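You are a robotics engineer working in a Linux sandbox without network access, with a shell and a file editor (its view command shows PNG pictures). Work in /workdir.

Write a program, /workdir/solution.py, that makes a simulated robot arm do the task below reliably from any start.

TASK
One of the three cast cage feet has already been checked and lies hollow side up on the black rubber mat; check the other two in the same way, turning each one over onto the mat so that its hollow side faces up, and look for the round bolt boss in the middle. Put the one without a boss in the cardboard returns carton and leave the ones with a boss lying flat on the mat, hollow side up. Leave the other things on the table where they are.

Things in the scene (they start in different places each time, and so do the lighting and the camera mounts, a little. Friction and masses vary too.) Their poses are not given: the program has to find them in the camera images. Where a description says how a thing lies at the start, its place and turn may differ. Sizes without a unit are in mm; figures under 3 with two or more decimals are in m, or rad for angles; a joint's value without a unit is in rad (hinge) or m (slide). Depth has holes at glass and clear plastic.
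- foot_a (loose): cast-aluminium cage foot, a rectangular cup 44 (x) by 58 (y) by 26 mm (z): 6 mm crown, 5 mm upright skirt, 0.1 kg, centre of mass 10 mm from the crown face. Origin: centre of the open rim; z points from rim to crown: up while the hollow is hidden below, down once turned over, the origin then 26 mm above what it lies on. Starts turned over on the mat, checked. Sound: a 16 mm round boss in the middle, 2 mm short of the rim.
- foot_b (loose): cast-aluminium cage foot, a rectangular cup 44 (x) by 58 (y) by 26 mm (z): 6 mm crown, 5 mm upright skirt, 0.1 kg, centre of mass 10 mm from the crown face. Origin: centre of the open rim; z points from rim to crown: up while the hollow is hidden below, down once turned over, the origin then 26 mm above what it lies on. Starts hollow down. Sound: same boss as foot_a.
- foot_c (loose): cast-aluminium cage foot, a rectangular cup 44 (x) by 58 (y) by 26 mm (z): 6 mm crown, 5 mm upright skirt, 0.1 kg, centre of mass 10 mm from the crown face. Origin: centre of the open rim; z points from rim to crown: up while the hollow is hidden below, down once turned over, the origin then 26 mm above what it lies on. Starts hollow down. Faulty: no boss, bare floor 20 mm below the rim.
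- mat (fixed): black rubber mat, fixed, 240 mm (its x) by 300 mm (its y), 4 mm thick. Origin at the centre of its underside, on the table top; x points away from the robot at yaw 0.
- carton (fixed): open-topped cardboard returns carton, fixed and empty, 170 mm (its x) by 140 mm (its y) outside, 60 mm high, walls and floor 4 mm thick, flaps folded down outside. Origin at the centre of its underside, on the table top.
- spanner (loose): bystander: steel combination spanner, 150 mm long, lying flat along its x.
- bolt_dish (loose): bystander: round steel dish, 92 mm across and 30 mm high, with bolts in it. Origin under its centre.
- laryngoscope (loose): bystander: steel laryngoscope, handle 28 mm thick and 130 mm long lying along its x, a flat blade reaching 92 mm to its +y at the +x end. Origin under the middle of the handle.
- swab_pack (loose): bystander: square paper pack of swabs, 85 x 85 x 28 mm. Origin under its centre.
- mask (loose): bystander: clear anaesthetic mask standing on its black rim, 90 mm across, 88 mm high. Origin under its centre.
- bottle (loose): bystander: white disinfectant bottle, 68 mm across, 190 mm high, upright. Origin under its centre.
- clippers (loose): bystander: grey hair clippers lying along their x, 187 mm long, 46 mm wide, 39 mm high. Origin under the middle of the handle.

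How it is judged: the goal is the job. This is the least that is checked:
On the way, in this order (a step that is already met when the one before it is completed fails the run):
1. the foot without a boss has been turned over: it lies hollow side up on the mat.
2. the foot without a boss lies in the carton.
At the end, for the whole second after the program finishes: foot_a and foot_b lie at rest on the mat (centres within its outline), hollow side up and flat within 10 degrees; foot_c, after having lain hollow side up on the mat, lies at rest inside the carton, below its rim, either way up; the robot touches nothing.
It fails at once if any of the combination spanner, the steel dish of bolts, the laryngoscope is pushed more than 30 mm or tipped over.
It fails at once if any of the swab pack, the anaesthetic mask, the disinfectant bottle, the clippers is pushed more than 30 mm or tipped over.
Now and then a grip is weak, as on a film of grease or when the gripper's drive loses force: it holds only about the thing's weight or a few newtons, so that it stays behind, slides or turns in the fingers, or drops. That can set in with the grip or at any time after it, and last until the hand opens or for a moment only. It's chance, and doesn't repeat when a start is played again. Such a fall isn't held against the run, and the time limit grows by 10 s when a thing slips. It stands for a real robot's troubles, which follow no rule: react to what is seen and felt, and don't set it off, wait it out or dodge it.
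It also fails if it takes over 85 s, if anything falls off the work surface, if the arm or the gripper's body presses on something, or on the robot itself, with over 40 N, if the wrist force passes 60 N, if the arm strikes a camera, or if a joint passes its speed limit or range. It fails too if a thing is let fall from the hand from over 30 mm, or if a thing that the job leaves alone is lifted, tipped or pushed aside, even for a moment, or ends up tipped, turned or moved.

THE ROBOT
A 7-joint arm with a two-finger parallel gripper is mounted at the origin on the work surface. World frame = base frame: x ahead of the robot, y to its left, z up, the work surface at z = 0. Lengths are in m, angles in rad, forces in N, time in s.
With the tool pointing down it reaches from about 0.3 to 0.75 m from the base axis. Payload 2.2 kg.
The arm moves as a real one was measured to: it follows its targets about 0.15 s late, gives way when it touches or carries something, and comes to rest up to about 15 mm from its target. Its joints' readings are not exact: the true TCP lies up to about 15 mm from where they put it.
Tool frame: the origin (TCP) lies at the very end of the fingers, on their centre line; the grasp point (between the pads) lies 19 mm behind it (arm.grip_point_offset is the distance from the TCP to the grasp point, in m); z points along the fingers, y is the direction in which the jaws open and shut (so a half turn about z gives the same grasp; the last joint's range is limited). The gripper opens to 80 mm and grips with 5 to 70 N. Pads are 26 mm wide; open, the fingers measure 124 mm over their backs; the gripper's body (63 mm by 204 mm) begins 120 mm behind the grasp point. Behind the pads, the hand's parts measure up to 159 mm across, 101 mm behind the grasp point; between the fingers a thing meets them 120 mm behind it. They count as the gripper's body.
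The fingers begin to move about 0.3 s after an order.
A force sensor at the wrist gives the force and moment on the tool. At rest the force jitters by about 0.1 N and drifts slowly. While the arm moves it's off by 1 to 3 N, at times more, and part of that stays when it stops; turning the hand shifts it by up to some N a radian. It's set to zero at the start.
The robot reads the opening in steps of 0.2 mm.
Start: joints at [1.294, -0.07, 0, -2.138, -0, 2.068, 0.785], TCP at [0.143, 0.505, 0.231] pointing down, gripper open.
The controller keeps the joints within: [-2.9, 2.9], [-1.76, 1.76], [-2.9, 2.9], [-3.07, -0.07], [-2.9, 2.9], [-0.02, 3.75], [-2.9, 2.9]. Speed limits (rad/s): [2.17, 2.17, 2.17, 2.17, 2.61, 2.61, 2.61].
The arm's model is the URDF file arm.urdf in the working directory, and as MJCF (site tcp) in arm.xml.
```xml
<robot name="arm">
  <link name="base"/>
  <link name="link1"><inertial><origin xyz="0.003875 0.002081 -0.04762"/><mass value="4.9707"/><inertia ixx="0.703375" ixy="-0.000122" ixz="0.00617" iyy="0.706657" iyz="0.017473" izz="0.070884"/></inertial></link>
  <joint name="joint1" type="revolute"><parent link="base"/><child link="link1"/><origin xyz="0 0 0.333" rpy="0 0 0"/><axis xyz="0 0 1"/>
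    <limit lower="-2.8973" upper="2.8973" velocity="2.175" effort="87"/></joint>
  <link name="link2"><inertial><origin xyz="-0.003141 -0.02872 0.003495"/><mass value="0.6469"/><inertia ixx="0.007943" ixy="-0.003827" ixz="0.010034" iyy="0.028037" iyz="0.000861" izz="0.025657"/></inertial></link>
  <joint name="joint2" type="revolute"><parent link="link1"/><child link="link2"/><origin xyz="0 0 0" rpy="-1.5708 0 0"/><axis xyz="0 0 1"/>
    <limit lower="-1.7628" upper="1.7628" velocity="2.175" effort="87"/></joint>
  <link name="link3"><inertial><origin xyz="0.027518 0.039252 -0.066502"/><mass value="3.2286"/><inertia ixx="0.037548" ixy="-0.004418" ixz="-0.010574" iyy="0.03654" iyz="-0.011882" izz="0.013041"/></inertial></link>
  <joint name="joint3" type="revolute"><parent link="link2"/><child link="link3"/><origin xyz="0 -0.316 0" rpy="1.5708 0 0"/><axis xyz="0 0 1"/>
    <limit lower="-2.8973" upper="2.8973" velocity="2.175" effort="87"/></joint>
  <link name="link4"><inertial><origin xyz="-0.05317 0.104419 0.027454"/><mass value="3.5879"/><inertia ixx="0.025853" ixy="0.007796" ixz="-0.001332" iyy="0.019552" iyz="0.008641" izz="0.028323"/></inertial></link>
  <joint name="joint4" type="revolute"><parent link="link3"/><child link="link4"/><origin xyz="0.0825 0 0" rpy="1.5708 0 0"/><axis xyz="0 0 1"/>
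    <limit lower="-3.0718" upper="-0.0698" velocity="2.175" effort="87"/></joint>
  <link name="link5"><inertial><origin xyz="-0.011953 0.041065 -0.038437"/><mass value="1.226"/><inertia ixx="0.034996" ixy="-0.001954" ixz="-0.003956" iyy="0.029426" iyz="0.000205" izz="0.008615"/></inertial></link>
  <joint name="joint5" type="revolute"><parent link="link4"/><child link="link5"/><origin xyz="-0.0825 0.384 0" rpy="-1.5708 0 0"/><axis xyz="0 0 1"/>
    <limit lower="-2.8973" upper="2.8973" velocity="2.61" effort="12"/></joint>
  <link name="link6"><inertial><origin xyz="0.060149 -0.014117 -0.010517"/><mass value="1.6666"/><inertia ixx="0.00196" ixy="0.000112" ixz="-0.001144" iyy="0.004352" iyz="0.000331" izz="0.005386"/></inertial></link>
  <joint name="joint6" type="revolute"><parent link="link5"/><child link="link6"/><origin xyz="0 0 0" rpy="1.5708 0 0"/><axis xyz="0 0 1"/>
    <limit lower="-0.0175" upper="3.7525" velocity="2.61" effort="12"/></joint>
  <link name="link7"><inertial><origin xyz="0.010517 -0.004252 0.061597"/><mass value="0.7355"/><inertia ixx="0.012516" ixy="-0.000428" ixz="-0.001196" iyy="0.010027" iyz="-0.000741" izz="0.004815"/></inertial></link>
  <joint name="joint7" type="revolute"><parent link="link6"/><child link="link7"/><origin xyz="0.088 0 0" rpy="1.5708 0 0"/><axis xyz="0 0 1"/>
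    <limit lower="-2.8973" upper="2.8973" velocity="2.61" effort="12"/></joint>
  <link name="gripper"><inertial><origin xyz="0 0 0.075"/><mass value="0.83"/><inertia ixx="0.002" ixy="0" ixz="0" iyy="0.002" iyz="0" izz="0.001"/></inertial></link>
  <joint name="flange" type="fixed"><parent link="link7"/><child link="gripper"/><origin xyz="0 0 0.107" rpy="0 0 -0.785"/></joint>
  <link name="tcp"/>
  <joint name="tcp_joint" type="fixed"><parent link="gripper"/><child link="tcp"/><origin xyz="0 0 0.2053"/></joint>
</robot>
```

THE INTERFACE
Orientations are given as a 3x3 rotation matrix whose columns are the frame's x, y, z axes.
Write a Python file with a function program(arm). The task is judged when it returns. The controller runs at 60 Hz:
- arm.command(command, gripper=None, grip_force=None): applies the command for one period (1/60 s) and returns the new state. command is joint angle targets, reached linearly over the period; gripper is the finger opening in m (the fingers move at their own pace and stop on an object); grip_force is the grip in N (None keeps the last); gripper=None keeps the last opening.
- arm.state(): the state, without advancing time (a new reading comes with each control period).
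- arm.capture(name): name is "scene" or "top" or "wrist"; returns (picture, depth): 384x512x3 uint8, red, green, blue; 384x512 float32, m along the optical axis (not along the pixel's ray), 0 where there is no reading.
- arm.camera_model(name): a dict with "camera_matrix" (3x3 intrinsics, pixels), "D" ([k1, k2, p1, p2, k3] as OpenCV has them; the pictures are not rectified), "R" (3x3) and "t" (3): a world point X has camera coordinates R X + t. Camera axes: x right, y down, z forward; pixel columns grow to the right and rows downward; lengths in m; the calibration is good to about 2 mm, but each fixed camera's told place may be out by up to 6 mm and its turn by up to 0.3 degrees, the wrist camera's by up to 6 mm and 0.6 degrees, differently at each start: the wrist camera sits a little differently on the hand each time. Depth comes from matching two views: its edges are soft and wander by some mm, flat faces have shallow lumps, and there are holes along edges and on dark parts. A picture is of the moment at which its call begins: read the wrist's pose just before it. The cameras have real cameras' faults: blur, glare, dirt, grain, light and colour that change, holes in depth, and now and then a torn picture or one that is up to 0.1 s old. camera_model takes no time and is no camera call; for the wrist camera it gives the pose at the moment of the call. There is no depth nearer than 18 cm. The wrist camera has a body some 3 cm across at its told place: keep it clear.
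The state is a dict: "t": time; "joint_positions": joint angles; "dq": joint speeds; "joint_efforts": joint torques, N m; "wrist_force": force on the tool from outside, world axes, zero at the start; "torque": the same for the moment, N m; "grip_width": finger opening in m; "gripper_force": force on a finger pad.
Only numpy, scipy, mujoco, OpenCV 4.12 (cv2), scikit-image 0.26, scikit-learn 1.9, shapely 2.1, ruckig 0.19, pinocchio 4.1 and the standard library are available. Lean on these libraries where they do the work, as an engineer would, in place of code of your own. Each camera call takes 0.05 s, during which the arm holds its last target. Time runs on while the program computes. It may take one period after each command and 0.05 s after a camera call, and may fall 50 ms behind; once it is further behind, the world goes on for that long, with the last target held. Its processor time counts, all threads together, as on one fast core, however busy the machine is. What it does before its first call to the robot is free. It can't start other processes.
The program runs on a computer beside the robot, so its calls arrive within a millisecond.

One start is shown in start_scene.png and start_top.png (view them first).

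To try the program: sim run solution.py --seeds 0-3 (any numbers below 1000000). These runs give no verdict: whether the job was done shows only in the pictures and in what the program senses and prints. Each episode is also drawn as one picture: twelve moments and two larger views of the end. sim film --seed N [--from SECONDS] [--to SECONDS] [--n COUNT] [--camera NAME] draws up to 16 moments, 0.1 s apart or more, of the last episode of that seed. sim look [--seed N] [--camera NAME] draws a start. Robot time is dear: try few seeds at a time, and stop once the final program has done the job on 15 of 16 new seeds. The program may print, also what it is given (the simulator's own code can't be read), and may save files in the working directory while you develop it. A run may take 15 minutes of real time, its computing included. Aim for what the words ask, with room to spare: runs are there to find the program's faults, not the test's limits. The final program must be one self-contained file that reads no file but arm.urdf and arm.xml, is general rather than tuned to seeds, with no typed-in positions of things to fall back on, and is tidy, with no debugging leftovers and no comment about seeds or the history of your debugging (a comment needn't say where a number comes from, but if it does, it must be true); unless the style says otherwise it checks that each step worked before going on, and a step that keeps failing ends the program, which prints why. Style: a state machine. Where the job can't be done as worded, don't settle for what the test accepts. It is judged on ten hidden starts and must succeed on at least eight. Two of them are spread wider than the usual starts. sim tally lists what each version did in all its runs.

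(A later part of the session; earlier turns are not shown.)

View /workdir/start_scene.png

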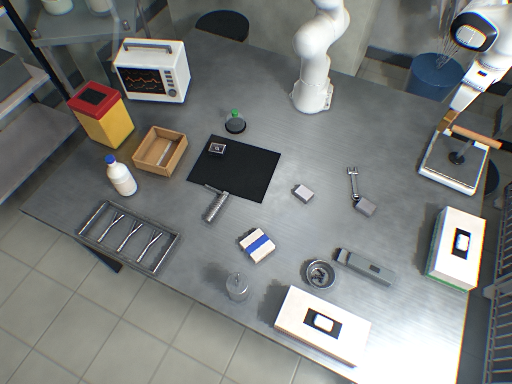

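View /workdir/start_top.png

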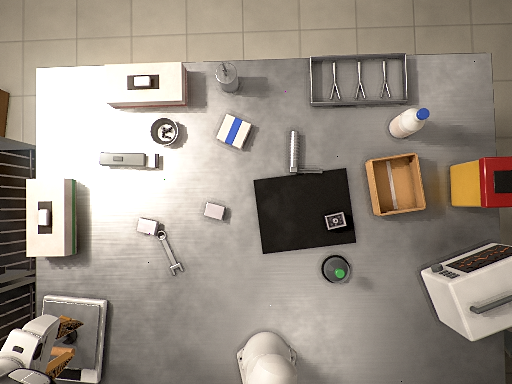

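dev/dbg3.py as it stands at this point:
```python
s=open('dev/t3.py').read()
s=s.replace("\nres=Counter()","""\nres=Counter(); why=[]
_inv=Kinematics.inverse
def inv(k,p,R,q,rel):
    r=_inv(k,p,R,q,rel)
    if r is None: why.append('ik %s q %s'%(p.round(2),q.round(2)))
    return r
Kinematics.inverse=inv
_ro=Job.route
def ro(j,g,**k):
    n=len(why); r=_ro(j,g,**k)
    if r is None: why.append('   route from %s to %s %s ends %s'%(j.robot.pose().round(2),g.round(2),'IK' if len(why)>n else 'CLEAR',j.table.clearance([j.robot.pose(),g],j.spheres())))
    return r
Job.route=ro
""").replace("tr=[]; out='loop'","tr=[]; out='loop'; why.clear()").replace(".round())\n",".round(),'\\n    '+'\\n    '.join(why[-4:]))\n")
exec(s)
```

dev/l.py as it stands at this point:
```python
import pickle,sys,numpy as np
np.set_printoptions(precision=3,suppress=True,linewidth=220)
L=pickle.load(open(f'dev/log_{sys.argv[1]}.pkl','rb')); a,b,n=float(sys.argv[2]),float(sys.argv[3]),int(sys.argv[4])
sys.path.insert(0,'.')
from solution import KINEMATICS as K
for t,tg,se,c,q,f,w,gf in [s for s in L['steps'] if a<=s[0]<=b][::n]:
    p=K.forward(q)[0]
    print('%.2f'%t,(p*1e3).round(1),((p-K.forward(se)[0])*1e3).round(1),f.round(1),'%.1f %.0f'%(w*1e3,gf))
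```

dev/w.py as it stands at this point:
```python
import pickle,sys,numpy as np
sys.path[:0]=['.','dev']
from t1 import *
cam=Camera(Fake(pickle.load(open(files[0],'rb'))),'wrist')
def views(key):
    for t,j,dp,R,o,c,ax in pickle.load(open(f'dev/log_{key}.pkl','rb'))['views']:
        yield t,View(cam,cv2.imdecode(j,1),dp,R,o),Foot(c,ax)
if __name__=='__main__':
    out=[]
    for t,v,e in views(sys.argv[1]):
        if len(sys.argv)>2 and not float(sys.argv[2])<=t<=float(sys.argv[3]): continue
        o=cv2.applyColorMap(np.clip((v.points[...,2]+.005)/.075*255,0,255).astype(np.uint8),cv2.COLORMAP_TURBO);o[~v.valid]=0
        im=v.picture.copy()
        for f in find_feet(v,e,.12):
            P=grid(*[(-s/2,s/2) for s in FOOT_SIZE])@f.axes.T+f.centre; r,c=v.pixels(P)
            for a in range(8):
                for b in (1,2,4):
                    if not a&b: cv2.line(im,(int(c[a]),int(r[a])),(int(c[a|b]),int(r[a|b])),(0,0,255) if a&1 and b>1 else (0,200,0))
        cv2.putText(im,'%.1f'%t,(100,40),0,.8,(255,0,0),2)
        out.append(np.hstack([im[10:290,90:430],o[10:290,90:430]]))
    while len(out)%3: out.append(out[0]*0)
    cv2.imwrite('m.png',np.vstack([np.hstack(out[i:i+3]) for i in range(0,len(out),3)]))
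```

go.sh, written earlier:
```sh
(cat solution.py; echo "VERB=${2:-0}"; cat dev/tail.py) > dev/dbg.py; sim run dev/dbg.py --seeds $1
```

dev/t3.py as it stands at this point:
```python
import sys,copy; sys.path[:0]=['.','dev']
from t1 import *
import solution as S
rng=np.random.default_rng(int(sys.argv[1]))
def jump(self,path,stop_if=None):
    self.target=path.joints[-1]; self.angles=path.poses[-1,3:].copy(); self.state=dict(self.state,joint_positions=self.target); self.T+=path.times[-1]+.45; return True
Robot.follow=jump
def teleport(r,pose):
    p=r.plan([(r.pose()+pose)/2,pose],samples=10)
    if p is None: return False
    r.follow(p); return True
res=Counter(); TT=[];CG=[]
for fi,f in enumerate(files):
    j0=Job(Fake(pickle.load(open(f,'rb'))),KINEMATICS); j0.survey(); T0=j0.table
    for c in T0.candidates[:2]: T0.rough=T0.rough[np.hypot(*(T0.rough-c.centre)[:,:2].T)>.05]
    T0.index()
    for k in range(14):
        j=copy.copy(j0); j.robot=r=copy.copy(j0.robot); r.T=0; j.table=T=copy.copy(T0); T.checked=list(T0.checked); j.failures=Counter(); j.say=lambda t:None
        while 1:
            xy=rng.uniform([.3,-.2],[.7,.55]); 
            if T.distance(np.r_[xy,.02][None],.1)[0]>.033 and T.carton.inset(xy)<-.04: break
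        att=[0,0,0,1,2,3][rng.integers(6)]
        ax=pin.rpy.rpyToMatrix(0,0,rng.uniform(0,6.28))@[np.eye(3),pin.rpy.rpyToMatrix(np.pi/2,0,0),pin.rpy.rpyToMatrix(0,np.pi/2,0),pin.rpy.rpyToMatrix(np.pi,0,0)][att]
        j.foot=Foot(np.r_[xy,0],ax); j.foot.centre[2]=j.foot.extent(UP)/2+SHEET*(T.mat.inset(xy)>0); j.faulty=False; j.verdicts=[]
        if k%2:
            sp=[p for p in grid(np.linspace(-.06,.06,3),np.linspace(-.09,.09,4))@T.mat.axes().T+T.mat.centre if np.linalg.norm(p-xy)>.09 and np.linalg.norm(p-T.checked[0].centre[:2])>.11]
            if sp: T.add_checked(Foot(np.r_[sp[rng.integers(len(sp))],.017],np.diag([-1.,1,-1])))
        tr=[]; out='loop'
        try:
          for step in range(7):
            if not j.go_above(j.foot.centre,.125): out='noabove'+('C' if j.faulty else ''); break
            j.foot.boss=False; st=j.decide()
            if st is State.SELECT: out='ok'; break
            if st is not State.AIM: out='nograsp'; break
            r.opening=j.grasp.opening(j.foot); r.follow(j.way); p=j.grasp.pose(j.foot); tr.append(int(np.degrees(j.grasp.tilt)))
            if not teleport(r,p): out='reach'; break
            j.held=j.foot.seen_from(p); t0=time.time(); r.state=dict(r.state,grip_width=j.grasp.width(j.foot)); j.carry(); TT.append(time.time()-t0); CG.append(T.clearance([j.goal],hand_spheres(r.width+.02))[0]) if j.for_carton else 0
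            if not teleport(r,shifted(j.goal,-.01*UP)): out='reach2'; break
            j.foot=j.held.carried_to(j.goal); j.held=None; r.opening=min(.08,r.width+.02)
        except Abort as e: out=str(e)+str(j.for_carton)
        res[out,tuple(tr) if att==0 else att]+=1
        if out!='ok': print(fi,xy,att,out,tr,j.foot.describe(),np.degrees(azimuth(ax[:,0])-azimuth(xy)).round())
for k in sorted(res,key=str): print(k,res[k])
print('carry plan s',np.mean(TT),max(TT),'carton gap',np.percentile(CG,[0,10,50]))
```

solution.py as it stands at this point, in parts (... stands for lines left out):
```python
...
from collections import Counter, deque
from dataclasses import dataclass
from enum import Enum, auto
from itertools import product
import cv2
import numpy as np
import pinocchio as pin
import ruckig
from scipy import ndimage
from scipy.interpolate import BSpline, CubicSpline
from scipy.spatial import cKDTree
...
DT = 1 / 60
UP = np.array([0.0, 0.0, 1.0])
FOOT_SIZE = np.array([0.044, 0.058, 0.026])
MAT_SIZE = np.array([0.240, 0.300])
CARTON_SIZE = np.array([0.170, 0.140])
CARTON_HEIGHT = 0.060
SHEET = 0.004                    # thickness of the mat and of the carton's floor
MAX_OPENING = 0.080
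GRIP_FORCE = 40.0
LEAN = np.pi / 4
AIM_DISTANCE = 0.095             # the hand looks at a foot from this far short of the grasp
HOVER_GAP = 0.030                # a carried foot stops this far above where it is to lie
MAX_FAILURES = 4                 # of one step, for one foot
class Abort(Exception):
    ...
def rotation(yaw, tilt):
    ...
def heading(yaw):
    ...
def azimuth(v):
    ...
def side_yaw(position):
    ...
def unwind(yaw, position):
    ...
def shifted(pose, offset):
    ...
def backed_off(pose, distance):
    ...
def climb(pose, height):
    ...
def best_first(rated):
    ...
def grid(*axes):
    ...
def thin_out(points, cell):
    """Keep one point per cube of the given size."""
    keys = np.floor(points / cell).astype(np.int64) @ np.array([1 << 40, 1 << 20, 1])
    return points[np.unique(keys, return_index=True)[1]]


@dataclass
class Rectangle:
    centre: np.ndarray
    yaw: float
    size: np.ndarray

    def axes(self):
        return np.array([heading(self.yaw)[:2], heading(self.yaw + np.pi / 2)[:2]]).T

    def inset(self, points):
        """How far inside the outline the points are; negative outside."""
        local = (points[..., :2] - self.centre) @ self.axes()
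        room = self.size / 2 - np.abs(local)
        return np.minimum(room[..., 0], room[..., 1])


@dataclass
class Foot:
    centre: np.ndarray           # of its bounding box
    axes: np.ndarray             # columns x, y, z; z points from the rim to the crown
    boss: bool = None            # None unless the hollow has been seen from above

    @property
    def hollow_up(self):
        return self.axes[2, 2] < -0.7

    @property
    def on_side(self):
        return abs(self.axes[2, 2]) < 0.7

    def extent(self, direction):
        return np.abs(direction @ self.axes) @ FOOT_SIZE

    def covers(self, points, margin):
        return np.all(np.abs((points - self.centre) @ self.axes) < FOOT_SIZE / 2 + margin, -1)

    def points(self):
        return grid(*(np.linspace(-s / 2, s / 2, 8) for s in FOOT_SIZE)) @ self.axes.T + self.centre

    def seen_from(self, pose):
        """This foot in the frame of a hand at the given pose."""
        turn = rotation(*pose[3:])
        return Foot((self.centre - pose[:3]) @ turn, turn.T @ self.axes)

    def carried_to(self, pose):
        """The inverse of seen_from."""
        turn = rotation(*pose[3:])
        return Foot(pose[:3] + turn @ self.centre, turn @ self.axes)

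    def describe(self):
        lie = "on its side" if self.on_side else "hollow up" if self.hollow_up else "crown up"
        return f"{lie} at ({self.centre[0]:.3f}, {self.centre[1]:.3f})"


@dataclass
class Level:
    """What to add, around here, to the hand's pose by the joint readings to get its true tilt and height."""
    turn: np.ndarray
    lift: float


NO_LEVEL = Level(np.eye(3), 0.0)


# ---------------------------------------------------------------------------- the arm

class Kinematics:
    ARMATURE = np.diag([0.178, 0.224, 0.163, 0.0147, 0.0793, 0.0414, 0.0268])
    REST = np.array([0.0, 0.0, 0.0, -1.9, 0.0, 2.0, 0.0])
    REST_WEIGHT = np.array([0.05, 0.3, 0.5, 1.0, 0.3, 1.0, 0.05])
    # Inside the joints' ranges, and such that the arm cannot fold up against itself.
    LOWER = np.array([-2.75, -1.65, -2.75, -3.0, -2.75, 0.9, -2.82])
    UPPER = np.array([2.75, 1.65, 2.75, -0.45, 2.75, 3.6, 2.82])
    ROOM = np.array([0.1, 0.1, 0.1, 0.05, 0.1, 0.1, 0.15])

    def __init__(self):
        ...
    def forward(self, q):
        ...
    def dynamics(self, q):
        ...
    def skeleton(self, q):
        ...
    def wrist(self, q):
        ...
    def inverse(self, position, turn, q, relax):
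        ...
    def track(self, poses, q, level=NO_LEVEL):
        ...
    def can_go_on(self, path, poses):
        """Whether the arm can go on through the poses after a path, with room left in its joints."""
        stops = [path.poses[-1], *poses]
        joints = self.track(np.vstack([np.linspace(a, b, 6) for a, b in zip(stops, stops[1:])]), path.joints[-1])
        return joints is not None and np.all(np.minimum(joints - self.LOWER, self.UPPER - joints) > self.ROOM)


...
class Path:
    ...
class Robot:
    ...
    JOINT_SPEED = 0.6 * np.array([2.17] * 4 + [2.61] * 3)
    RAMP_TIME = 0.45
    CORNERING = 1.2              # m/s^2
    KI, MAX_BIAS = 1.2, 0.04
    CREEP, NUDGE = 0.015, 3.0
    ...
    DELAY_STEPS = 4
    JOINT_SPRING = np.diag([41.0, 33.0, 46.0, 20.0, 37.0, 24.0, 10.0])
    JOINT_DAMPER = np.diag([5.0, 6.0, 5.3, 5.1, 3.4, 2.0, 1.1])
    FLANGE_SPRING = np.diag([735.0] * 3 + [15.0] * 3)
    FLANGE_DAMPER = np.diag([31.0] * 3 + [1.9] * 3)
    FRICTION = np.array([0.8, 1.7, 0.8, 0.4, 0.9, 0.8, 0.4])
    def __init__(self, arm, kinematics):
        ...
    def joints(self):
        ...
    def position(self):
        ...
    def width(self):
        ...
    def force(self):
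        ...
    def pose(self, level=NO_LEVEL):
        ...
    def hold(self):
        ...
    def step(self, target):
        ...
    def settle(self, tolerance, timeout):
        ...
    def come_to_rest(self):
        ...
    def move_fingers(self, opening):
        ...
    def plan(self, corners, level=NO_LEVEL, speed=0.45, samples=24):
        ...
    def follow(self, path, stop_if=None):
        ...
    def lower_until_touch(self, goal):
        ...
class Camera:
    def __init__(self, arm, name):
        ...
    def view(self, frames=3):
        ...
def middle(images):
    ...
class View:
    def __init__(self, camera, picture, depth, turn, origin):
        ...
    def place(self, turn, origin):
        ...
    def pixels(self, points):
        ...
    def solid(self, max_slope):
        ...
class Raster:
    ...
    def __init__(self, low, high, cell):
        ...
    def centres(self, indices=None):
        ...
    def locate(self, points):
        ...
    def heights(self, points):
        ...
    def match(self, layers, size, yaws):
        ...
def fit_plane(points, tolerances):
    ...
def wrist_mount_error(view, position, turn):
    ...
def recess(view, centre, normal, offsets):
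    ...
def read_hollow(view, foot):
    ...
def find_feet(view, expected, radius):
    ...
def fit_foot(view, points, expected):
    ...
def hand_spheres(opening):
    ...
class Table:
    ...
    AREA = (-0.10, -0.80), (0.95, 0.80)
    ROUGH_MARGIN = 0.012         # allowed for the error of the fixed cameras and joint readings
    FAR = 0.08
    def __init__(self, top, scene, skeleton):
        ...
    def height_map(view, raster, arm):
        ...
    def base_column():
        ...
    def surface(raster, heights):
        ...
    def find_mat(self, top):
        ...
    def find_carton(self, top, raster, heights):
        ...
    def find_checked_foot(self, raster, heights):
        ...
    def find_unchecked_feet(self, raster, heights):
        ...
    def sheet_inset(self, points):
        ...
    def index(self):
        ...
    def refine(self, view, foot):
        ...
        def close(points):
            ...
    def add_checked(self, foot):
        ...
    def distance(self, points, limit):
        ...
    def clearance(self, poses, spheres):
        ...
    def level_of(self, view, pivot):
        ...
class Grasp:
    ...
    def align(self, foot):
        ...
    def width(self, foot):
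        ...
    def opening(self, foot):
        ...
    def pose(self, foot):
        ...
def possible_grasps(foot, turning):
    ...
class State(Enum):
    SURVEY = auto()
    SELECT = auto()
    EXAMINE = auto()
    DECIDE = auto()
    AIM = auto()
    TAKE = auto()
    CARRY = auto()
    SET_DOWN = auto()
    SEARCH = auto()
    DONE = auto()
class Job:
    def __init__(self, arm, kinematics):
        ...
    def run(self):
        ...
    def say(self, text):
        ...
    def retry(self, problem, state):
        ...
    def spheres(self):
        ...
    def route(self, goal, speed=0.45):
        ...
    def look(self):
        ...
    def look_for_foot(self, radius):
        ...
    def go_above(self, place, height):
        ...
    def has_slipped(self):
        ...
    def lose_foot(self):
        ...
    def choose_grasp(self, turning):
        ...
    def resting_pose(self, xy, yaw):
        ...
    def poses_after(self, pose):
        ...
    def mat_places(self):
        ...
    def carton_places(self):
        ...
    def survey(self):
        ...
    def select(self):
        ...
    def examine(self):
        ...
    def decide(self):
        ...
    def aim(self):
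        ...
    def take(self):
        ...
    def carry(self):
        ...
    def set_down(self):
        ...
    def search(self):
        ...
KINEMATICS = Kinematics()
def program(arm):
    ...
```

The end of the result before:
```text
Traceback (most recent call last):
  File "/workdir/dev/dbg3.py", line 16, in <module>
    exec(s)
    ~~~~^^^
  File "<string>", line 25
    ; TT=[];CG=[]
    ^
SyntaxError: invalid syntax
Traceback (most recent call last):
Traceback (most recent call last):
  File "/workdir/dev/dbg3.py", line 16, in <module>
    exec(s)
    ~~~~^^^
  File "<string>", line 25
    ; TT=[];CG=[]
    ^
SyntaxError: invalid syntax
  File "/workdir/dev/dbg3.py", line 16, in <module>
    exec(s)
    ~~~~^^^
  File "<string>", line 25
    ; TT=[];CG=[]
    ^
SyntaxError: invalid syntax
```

```bash
cd /workdir; sed -i "s/^res=Counter(); TT=\[\];CG=\[\]/TT=[];CG=[]\nres=Counter()/" dev/t3.py
for k in 0 1 2; do OMP_NUM_THREADS=1 python dev/dbg3.py $k > dev/o$k & done; wait; cat dev/o?
```

```text
5 [ 0.329 -0.015] 0 loop [-45, 0, 0, 0, 0, 0, 0] on its side at (0.623, -0.135) 144.0 
    ik [ 0.64 -0.2   0.09] q [-0.64  1.28  0.23 -0.5   0.37  1.24 -1.46]
       route from [ 0.63 -0.17  0.12  1.76  0.  ] to [ 0.64 -0.2   0.09  1.76 -0.79] IK ends [0.025 0.025]
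    ik [ 0.64 -0.2   0.09] q [-0.64  1.28  0.23 -0.5   0.37  1.24 -1.46]
       route from [ 0.63 -0.17  0.12  1.76  0.  ] to [ 0.64 -0.2   0.09  1.76 -0.79] IK ends [0.025 0.025]
7 [ 0.319 -0.051] 3 nograsp [] hollow up at (0.319, -0.051) -122.0 
    
9 [0.373 0.116] 1 noabove [45] hollow up at (0.644, -0.130) 26.0 
    ik [ 0.64 -0.13  0.32] q [-0.57  1.01  0.24 -0.5   0.49  1.07 -1.23]
       route from [ 0.64 -0.13  0.01  1.77 -0.79] to [ 0.6  -0.12  0.2  -0.2   0.  ] IK ends [0.024 0.025]
    ik [ 0.64 -0.13  0.29] q [-0.58  0.94  0.25 -0.66  0.45  1.15 -1.29]
       route from [ 0.64 -0.13  0.01  1.77 -0.79] to [ 0.67 -0.16  0.2   2.42  0.  ] IK ends [0.024 0.025]
('loop', (-45, 0, 0, 0, 0, 0, 0)) 1
('noabove', 1) 1
('nograsp', 3) 1
('ok', (-45, -45, 0)) 69
('ok', (45, 45, 0)) 7
('ok', 1) 19
('ok', 2) 38
('ok', 3) 32
carry plan s 0.025171758936739515 0.07061505317687988 carton gap [0.009 0.009 0.015]
5 [ 0.321 -0.041] 3 nograsp [] hollow up at (0.321, -0.041) 1.0 
    
5 [0.665 0.186] 2 nograsp [] on its side at (0.665, 0.186) 47.0 
    
8 [0.678 0.525] 0 noabove [] crown up at (0.678, 0.525) -41.0 
    ik [0.6  0.5  0.23] q [ 0.74  0.88 -0.08 -0.73  0.06  1.61  0.74]
       route from [0.14 0.5  0.23 1.29 0.  ] to [0.65 0.5  0.2  0.66 0.  ] IK ends [0.025 0.025]
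    ik [0.59 0.52 0.23] q [ 0.75  0.85  0.01 -0.78 -0.01  1.62 -1.2 ]
       route from [0.14 0.5  0.23 1.29 0.  ] to [0.72 0.53 0.2  3.28 0.  ] IK ends [0.025 0.025]
('noabove', ()) 1
('nograsp', 2) 1
('nograsp', 3) 1
('ok', (-45, -45, 0)) 77
('ok', (-45, 0, -45, 0)) 1
('ok', (45, 45, 0)) 4
('ok', 1) 26
('ok', 2) 25
('ok', 3) 32
carry plan s 0.025456107301867648 0.11810755729675293 carton gap [0.009 0.009 0.016]
3 [0.632 0.522] 2 nograsp [] on its side at (0.632, 0.522) -116.0 
    ik [0.62 0.51 0.12] q [ 0.68  1.09  0.03 -0.62 -0.03  1.71  0.28]
       route from [0.6  0.5  0.12 0.69 0.  ] to [0.63 0.52 0.11 1.81 0.  ] IK ends [0.025 0.025]
    ik [0.62 0.51 0.12] q [ 0.73  1.09 -0.1  -0.62  0.09  1.7   1.68]
       route from [0.6  0.5  0.12 0.69 0.  ] to [ 0.63  0.52  0.11 -1.33  0.  ] IK ends [0.025 0.025]
10 [0.679 0.5  ] 1 noabove [] on its side at (0.679, 0.500) -61.0 
    ik [0.62 0.48 0.22] q [ 0.69  0.99 -0.08 -0.53  0.07  1.52  0.75]
       route from [0.14 0.5  0.23 1.29 0.  ] to [0.65 0.48 0.2  0.63 0.  ] IK ends [0.025 0.025]
    ik [0.61 0.5  0.23] q [ 0.7   0.94  0.01 -0.6  -0.01  1.55 -1.31]
       route from [0.14 0.5  0.23 1.29 0.  ] to [0.72 0.5  0.2  3.25 0.  ] IK ends [0.025 0.025]
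11 [0.697 0.538] 1 noabove [] on its side at (0.697, 0.538) 38.0 
    ik [0.59 0.51 0.23] q [ 0.78  0.82 -0.08 -0.83  0.06  1.65  0.72]
       route from [0.14 0.5  0.23 1.29 0.  ] to [0.67 0.51 0.2  0.66 0.  ] IK ends [0.025 0.025]
    ik [0.58 0.53 0.23] q [ 0.77  0.8   0.   -0.85 -0.    1.65 -1.09]
       route from [0.14 0.5  0.23 1.29 0.  ] to [0.74 0.54 0.2  3.28 0.  ] IK ends [0.025 0.025]
('noabove', 1) 2
('nograsp', 2) 1
('ok', (-45, -45, 0)) 73
('ok', (0, -45, -45, 0)) 1
('ok', (45, 45, 0)) 2
('ok', 1) 29
('ok', 2) 26
('ok', 3) 34
carry plan s 0.02730143738684253 0.06848478317260742 carton gap [0.009 0.009 0.016]
```

```bash
cd /workdir; python - <<'E'
s=open('solution.py').read()
def rep(a,b):
    global s
    assert s.count(a)==1,a
    s=s.replace(a,b)
rep("    ROOM = np.array([0.1, 0.1, 0.1, 0.05, 0.1, 0.1, 0.15])\n","""    EASY_LOWER = LOWER + [0.1, 0.1, 0.1, 0.02, 0.1, 0.1, 0.15]
    EASY_UPPER = UPPER - [0.1, 0.1, 0.1, 0.35, 0.1, 0.1, 0.15]
""")
rep("np.all(np.minimum(joints - self.LOWER, self.UPPER - joints) > self.ROOM)","np.all((joints > self.EASY_LOWER) & (joints < self.EASY_UPPER))")
open('solution.py','w').write(s)
E
OMP_NUM_THREADS=1 python dev/t3.py 0; sh dev/go.sh 5-11 0 | grep -v 'xy err \[.*\]xx' | cut -c1-130
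```

```text
9 [0.373 0.116] 1 noabove [45] hollow up at (0.644, -0.130) 26.0
('noabove', 1) 1
('ok', (-45, -45, 0)) 70
('ok', (45, 45, 0)) 7
('ok', 1) 19
('ok', 2) 38
('ok', 3) 33
carry plan s 0.02588074492968722 0.07759213447570801 carton gap [0.009 0.009 0.015]
seed 5: ran (52.07 s, 0.5 s of it while the program computed)
  peaks (forces smoothed over 0.04 s; joint_speed as a share of its limit): {'wrist_N': 6.35, 'joint_speed': 0.6}
  printed:
      3.0 s  foot crown up at (0.417, 0.321)
            take crown up at (0.414, 0.313) z 12.8 yaw 72 tilt -45 w 44 spare 11 raised 0 gap 9.8
            touch gap 2.2 xy err [0.  0.2]
            take on its side at (0.505, 0.013) z 32.8 yaw 94 tilt -45 w 44 spare 11 raised 0 gap 25.0
            touch gap 2.2 xy err [0.3 0.9]
     21.6 s  foot hollow up at (0.514, 0.018)
     21.6 s  it has a boss
     22.8 s  foot crown up at (0.562, 0.211)
            take crown up at (0.555, 0.210) z 12.9 yaw 35 tilt -45 w 44 spare 11 raised 0 gap 25.0
            touch gap 1.4 xy err [ 0.9 -0.5]
            take on its side at (0.628, 0.003) z 32.8 yaw 88 tilt -45 w 44 spare 11 raised 0 gap 25.0
            touch gap 1.1 xy err [0.4 1.2]
     41.4 s  foot hollow up at (0.632, 0.009)
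     41.4 s  it has no boss
            take hollow up at (0.634, 0.010) z 15.9 yaw 90 tilt 0 w 44 spare 11 raised 0 gap 25.0
            touch gap -1.3 xy err [-0.2 -1.1]
     50.6 s  foot hollow up at (0.429, -0.339)
     50.6 s  done: the sound feet lie hollow up on the mat, the faulty one in the carton
    log 1693218
seed 6: ran (51.63 s, 0.38 s of it while the program computed)
  peaks (forces smoothed over 0.04 s; joint_speed as a share of its limit): {'wrist_N': 5.2, 'joint_speed': 0.6}
  printed:
      3.0 s  foot crown up at (0.436, 0.260)
            take crown up at (0.431, 0.250) z 12.8 yaw 80 tilt -45 w 44 spare 7 raised 0 gap 21.3
            touch gap 2.0 xy err [0.3 0.6]
            take on its side at (0.491, 0.080) z 32.8 yaw 92 tilt -45 w 44 spare 11 raised 0 gap 25.0
            touch gap 1.8 xy err [0.3 0.9]
     21.4 s  foot hollow up at (0.501, 0.057)
     21.4 s  it has a boss
     22.6 s  foot crown up at (0.548, 0.251)
            take crown up at (0.548, 0.244) z 12.9 yaw 110 tilt -45 w 44 spare 11 raised 0 gap 25.0
            touch gap 0.7 xy err [0.3 0.4]
            take on its side at (0.612, 0.093) z 32.7 yaw 89 tilt -45 w 44 spare 11 raised 0 gap 25.0
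            touch gap 1.1 xy err [0.7 1. ]
     41.0 s  foot hollow up at (0.618, 0.098)
     41.0 s  it has no boss
            take hollow up at (0.619, 0.099) z 15.9 yaw 91 tilt 0 w 44 spare 11 raised 0 gap 25.0
            touch gap -1.2 xy err [ 0.3 -0.5]
     50.2 s  foot hollow up at (0.550, -0.318)
     50.2 s  done: the sound feet lie hollow up on the mat, the faulty one in the carton
    log 1692519
seed 7: ran (55.58 s, 0.4 s of it while the program computed)
  peaks (forces smoothed over 0.04 s; joint_speed as a share of its limit): {'wrist_N': 5.67, 'joint_speed': 0.6}
  printed:
      3.1 s  foot crown up at (0.590, 0.402)
            take crown up at (0.581, 0.406) z 12.8 yaw 177 tilt 45 w 58 spare 11 raised 0 gap 25.0
            touch gap 1.7 xy err [ 0.1 -1.5]
            take on its side at (0.567, -0.027) z 25.9 yaw 89 tilt 45 w 58 spare 11 raised 0 gap 25.0
            touch gap 1.2 xy err [ 0.7 -1.2]
     23.2 s  foot hollow up at (0.580, -0.035)
     23.2 s  it has no boss
            take hollow up at (0.582, -0.034) z 16.0 yaw 90 tilt 0 w 58 spare 11 raised 0 gap 25.0
            touch gap -1.0 xy err [-0.1 -0.4]
     33.2 s  foot hollow up at (0.394, -0.443)
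     35.4 s  foot crown up at (0.473, 0.132)
            take crown up at (0.466, 0.127) z 12.9 yaw 53 tilt -45 w 44 spare 11 raised 0 gap 25.0
            touch gap 2.1 xy err [0.7 0.2]
            take on its side at (0.504, -0.041) z 32.8 yaw 90 tilt -45 w 44 spare 11 raised 0 gap 25.0
            touch gap 1.1 xy err [0.3 0.9]
     54.1 s  foot hollow up at (0.511, -0.037)
     54.1 s  it has a boss
     54.1 s  done: the sound feet lie hollow up on the mat, the faulty one in the carton
    log 1681177
seed 8: ran (54.45 s, 0.38 s of it while the program computed)
  peaks (forces smoothed over 0.04 s; joint_speed as a share of its limit): {'wrist_N': 8.8, 'joint_speed': 0.58}
  printed:
      3.1 s  foot crown up at (0.372, 0.320)
            take crown up at (0.367, 0.313) z 12.8 yaw 69 tilt -45 w 44 spare 11 raised 0 gap 25.0
            touch gap 1.8 xy err [ 0.9 -0.6]
            take on its side at (0.384, -0.015) z 32.5 yaw 88 tilt -45 w 44 spare 11 raised 0 gap 25.0
            touch gap 3.6 xy err [1.6 0.5]
     21.7 s  foot hollow up at (0.393, -0.009)
     21.7 s  it has no boss
            take hollow up at (0.394, -0.008) z 16.1 yaw 91 tilt 0 w 44 spare 11 raised 0 gap 25.0
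            touch gap -0.5 xy err [-0.1 -0.3]
     31.4 s  foot hollow up at (0.524, -0.490)
     34.0 s  foot crown up at (0.501, 0.221)
            take crown up at (0.494, 0.216) z 12.8 yaw 48 tilt -45 w 44 spare 11 raised 0 gap 25.0
            touch gap 2.6 xy err [ 0.4 -0.2]
            take on its side at (0.504, -0.003) z 32.7 yaw 93 tilt -45 w 44 spare 11 raised 0 gap 25.0
            touch gap 3.0 xy err [0.5 0.7]
     53.0 s  foot hollow up at (0.493, 0.000)
     53.0 s  it has a boss
     53.0 s  done: the sound feet lie hollow up on the mat, the faulty one in the carton
    log 1678676
seed 9: ran (56.52 s, 0.28 s of it while the program computed)
  peaks (forces smoothed over 0.04 s; joint_speed as a share of its limit): {'wrist_N': 5.06, 'joint_speed': 0.62}
  printed:
      2.7 s  foot crown up at (0.372, 0.285)
            take crown up at (0.369, 0.275) z 13.0 yaw 89 tilt -45 w 44 spare 11 raised 0 gap 25.0
            touch gap 2.0 xy err [ 0.3 -0. ]
            take on its side at (0.498, 0.027) z 32.9 yaw 90 tilt -45 w 44 spare 11 raised 0 gap 25.0
            touch gap 0.5 xy err [0.  0.9]
     22.2 s  foot hollow up at (0.506, 0.031)
     22.2 s  it has no boss
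            take hollow up at (0.507, 0.033) z 16.1 yaw 90 tilt 0 w 44 spare 11 raised 0 gap 25.0
            touch gap -0.7 xy err [ 0.1 -0.3]
     33.4 s  foot hollow up at (0.491, -0.469)
     36.2 s  foot crown up at (0.443, 0.397)
            take crown up at (0.433, 0.408) z 12.9 yaw 132 tilt 45 w 58 spare 11 raised 0 gap 18.1
            touch gap 1.9 xy err [ 0.2 -1.4]
            take on its side at (0.519, 0.052) z 25.7 yaw 89 tilt 45 w 58 spare 11 raised 0 gap 25.0
            touch gap 3.9 xy err [ 1.1 -1.2]
     55.1 s  foot hollow up at (0.534, 0.043)
     55.1 s  it has a boss
     55.1 s  done: the sound feet lie hollow up on the mat, the faulty one in the carton
    log 1727503
seed 10: ran (53.05 s, 0.27 s of it while the program computed)
  peaks (forces smoothed over 0.04 s; joint_speed as a share of its limit): {'wrist_N': 6.95, 'joint_speed': 0.6}
  printed:
      2.9 s  foot crown up at (0.485, 0.335)
            take crown up at (0.482, 0.328) z 12.9 yaw 80 tilt -45 w 44 spare 11 raised 0 gap 9.7
            touch gap 1.7 xy err [-0.1  0.2]
            take on its side at (0.427, -0.035) z 32.6 yaw 91 tilt -45 w 44 spare 11 raised 0 gap 25.0
            touch gap 2.1 xy err [0.8 0.6]
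     21.8 s  foot hollow up at (0.417, -0.029)
     21.8 s  it has no boss
            take hollow up at (0.419, -0.029) z 15.9 yaw 92 tilt 0 w 44 spare 11 raised 0 gap 25.0
            touch gap -7.0 xy err [ 0.5 -0.6]
     31.5 s  foot hollow up at (0.460, -0.393)
     33.7 s  foot crown up at (0.546, 0.201)
            take crown up at (0.540, 0.194) z 12.8 yaw 83 tilt -45 w 44 spare 11 raised 0 gap 25.0
            touch gap 2.1 xy err [-0.1  0.5]
            take on its side at (0.508, -0.041) z 32.8 yaw 94 tilt -45 w 44 spare 11 raised 0 gap 25.0
            touch gap 2.7 xy err [0.8 0.7]
     51.6 s  foot hollow up at (0.516, -0.038)
     51.6 s  it has a boss
     51.6 s  done: the sound feet lie hollow up on the mat, the faulty one in the carton
    log 1687650
seed 11: ran (52.5 s, 0.57 s of it while the program computed)
  peaks (forces smoothed over 0.04 s; joint_speed as a share of its limit): {'wrist_N': 4.95, 'joint_speed': 0.6}
  printed:
      3.3 s  foot crown up at (0.443, 0.234)
            take crown up at (0.437, 0.226) z 13.1 yaw 80 tilt -45 w 44 spare 11 raised 0 gap 25.0
            touch gap 1.0 xy err [0.3 0.1]
            take on its side at (0.521, -0.087) z 33.3 yaw 88 tilt -45 w 44 spare 11 raised 0 gap 25.0
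            touch gap 1.9 xy err [0.3 0.9]
     21.9 s  foot hollow up at (0.528, -0.083)
     21.9 s  it has no boss
            take hollow up at (0.529, -0.083) z 16.2 yaw 89 tilt 0 w 44 spare 11 raised 0 gap 25.0
            touch gap -0.7 xy err [ 0.1 -0.2]
     31.0 s  foot hollow up at (0.454, -0.456)
     33.1 s  foot crown up at (0.480, 0.080)
            take crown up at (0.473, 0.075) z 13.0 yaw 79 tilt -45 w 44 spare 11 raised 0 gap 25.0
            touch gap 2.0 xy err [0.6 0.2]
            take on its side at (0.521, -0.087) z 33.2 yaw 90 tilt -45 w 44 spare 11 raised 0 gap 25.0
            touch gap 2.4 xy err [0.4 0.9]
     51.0 s  foot hollow up at (0.528, -0.084)
     51.0 s  it has a boss
     51.0 s  done: the sound feet lie hollow up on the mat, the faulty one in the carton
    log 1729476
seed 5 drawn, picture: /workdir/pics/film_26_5.png
seed 6 drawn, picture: /workdir/pics/film_26_6.png
seed 7 drawn, picture: /workdir/pics/film_26_7.png
seed 8 drawn, picture: /workdir/pics/film_26_8.png
seed 9 drawn, picture: /workdir/pics/film_26_9.png
seed 10 drawn, picture: /workdir/pics/film_26_10.png
seed 11 drawn, picture: /workdir/pics/film_26_11.png
7 run
```

```bash
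cd /workdir; cat > dev/gf.py <<'E'
import pickle,glob,os,sys,numpy as np
for f in sorted(glob.glob('dev/log_*.pkl'),key=os.path.getmtime)[-int(sys.argv[1]):]:
    L=pickle.load(open(f,'rb')); S=L['steps']; M=L['marks']; t=np.array([s[0] for s in S]); gf=np.array([s[7] for s in S]); w=np.array([s[6] for s in S])
    o=[]
    for (a,n),(b,_) in zip(M,M[1:]):
        if n=='CARRY': k=(t>a)&(t<b+.9); o.append('%.0fs:%.0f..%.0f/%.1f..%.1f'%(a,gf[k].min(),gf[k].max(),w[k].min()*1e3,w[k].max()*1e3))
    print(f,*o)
E
python dev/gf.py 12; python dev/l.py 1687650 27.6 30.4 5; python dev/w.py 1727503 28 56
```

View /workdir/m.png

View /workdir/pics/film_26_9.png

```text
dev/log_1682524.pkl 7s:40..40/55.7..55.7 15s:40..40/55.2..55.2 25s:40..40/41.9..41.9 33s:40..40/41.2..41.2 40s:40..40/41.7..41.7
dev/log_1712073.pkl 7s:40..40/41.7..41.7 16s:23..41/40.2..41.4 25s:40..40/41.0..41.0 37s:40..40/40.9..40.9 45s:40..40/39.2..39.2
dev/log_1697403.pkl 7s:40..40/41.7..41.7 16s:40..40/41.4..41.4 28s:40..40/55.7..55.7 36s:12..40/53.4..55.9 45s:40..40/55.2..55.2
dev/log_1716498.pkl 7s:40..40/41.7..41.7 15s:40..40/41.6..41.6 24s:40..40/41.9..41.9 35s:40..40/41.7..41.7 44s:40..40/41.4..41.4
dev/log_1711778.pkl 7s:18..40/41.2..42.4 16s:5..41/40.0..43.3 25s:41..41/41.2..41.2 37s:40..40/55.1..55.1 46s:40..40/54.2..54.2
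dev/log_1692519.pkl 7s:40..40/41.7..41.7 16s:40..40/41.4..41.4 27s:40..40/41.7..41.7 36s:40..40/41.6..41.6 44s:40..40/41.7..41.7
dev/log_1693218.pkl 7s:40..40/41.7..41.7 16s:40..40/41.6..41.6 28s:40..40/41.7..41.7 36s:40..40/41.6..41.6 44s:40..40/41.7..41.7
dev/log_1678676.pkl 7s:40..40/41.7..41.7 16s:40..40/41.4..41.4 25s:20..40/41.4..42.2 39s:40..40/41.0..41.0 47s:40..40/39.7..39.7
dev/log_1681177.pkl 8s:40..40/55.7..55.7 18s:40..40/55.7..55.7 26s:40..40/55.7..55.7 40s:40..40/41.7..41.7 48s:40..40/41.6..41.6
dev/log_1727503.pkl 8s:40..40/41.7..41.7 16s:40..40/41.6..41.6 25s:40..40/41.7..41.7 41s:40..40/55.6..55.6 49s:40..40/55.6..55.6
dev/log_1729476.pkl 8s:40..40/41.9..41.9 16s:40..40/41.6..41.6 25s:40..40/41.9..41.9 37s:40..40/41.7..41.7 45s:40..40/41.6..41.6
dev/log_1687650.pkl 7s:40..40/41.7..41.7 16s:40..40/41.6..41.6 25s:15..41/41.4..42.6 37s:40..40/41.0..41.2 46s:40..40/39.8..39.8
27.60 [ 461.2 -395.8   89. ] [-1.3 -3.5 -0.6] [ 0.  -0.1 -1.2] 42.6 15
27.83 [ 460.8 -395.5   88.7] [-1.7 -3.2 -0.7] [ 0.4 -0.6 -0.8] 42.6 15
27.92 [ 460.8 -395.4   87.7] [-1.7 -3.  -0. ] [-0.3 -0.8 -1. ] 42.6 15
28.00 [ 461.4 -395.    84.3] [-1.1 -2.6  0.4] [-0.1 -0.4 -0.7] 42.6 15
28.08 [ 462.1 -394.5   78.4] [-0.3 -2.1  0.1] [ 0.2 -0.1 -1.5] 42.6 15
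28.17 [ 462.3 -394.3   71.9] [-0.1 -1.8 -0.6] [ 0.  -0.7  0. ] 42.6 15
28.25 [ 462.3 -394.3   65.6] [-0.1 -1.8 -1. ] [-0.  -0.  -0.7] 42.6 15
28.33 [ 462.2 -394.4   59.7] [-0.1 -1.8 -1. ] [ 0.1 -0.9 -1.7] 42.6 15
28.42 [ 462.2 -394.3   53.9] [-0.1 -1.7 -0.9] [-0.5 -0.2 -1.8] 42.6 15
28.50 [ 462.2 -394.1   48.2] [-0.1 -1.5 -0.8] [ 0.8 -0.2 -1.3] 42.6 15
28.58 [ 462.3 -393.7   42.5] [ 0.  -1.2 -0.7] [ 0.1 -0.2 -1. ] 42.6 15
28.67 [ 462.3 -393.4   36.6] [ 0.1 -0.9 -0.7] [-0.7  0.1 -1.7] 42.6 15
28.75 [ 462.4 -393.2   30.8] [ 0.2 -0.7 -0.8] [-0.6 -1.2 -1.4] 42.6 15
28.83 [ 462.5 -393.    25.8] [ 0.2 -0.5 -1. ] [ 0.1 -0.4 -1.1] 42.6 15
28.92 [ 462.5 -392.9   21.9] [ 0.2 -0.4 -1.1] [ 0.1 -0.6 -0.9] 42.6 15
29.00 [ 462.6 -392.8   19. ] [ 0.3 -0.3 -1.1] [ 0.3 -0.3 -1.2] 42.6 15
29.08 [ 462.8 -392.9   16.8] [ 0.5 -0.4 -0.9] [ 0.1 -0.7 -1.1] 42.6 15
29.17 [ 462.9 -393.2   15.6] [ 0.5 -0.7 -0.3] [-0.5 -0.5  1.1] 42.6 15
29.25 [ 462.9 -393.2   15.1] [ 0.5 -0.8  1. ] [-0.8 -0.3  1.5] 42.6 15
29.33 [ 462.9 -393.2   14.4] [ 0.5 -0.8  2.1] [-0.9 -0.5  1.5] 42.6 15
29.42 [ 462.9 -393.1   13. ] [ 0.5 -0.7  2.5] [-0.2 -0.5  1.8] 42.8 15
29.50 [ 462.9 -393.    10.9] [ 0.5 -0.6  2.2] [ 0.2 -0.   1.6] 42.8 15
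29.58 [ 463.  -392.8    8.4] [ 0.5 -0.5  1.5] [-0.5 -0.9  1. ] 42.9 15
29.67 [ 463.1 -393.     7.1] [ 0.1 -0.1 -0.2] [-1.6  0.4  5.9] 43.1 16
29.75 [ 463.6 -393.3    7.3] [ 0.6 -0.4  0.1] [-0.2 -0.7  3.7] 43.1 15
29.83 [ 463.6 -393.3    7.4] [ 0.6 -0.5  0.2] [-0.4 -0.6  3.3] 43.1 15
29.92 [ 463.6 -393.3    7.4] [ 0.6 -0.5  0.2] [-0.5 -0.4  3.2] 43.1 15
30.00 [ 463.7 -393.3    7.4] [ 0.7 -0.5  0.2] [-0.7 -0.7  4.4] 45.3 2
30.08 [ 463.7 -393.4    7.5] [ 0.7 -0.5  0.3] [-0.8 -0.5  3.8] 52.3 2
30.17 [ 463.7 -393.4    7.5] [ 0.7 -0.5  0.3] [-0.7 -0.7  3.7] 60.0 2
30.25 [ 463.7 -393.4    7.5] [ 0.7 -0.5  0.3] [-0.7 -0.6  3.6] 62.6 2
30.33 [ 463.9 -393.4    8. ] [ 0.9 -0.6  0.3] [-0.4 -0.9  0.9] 62.9 1
```

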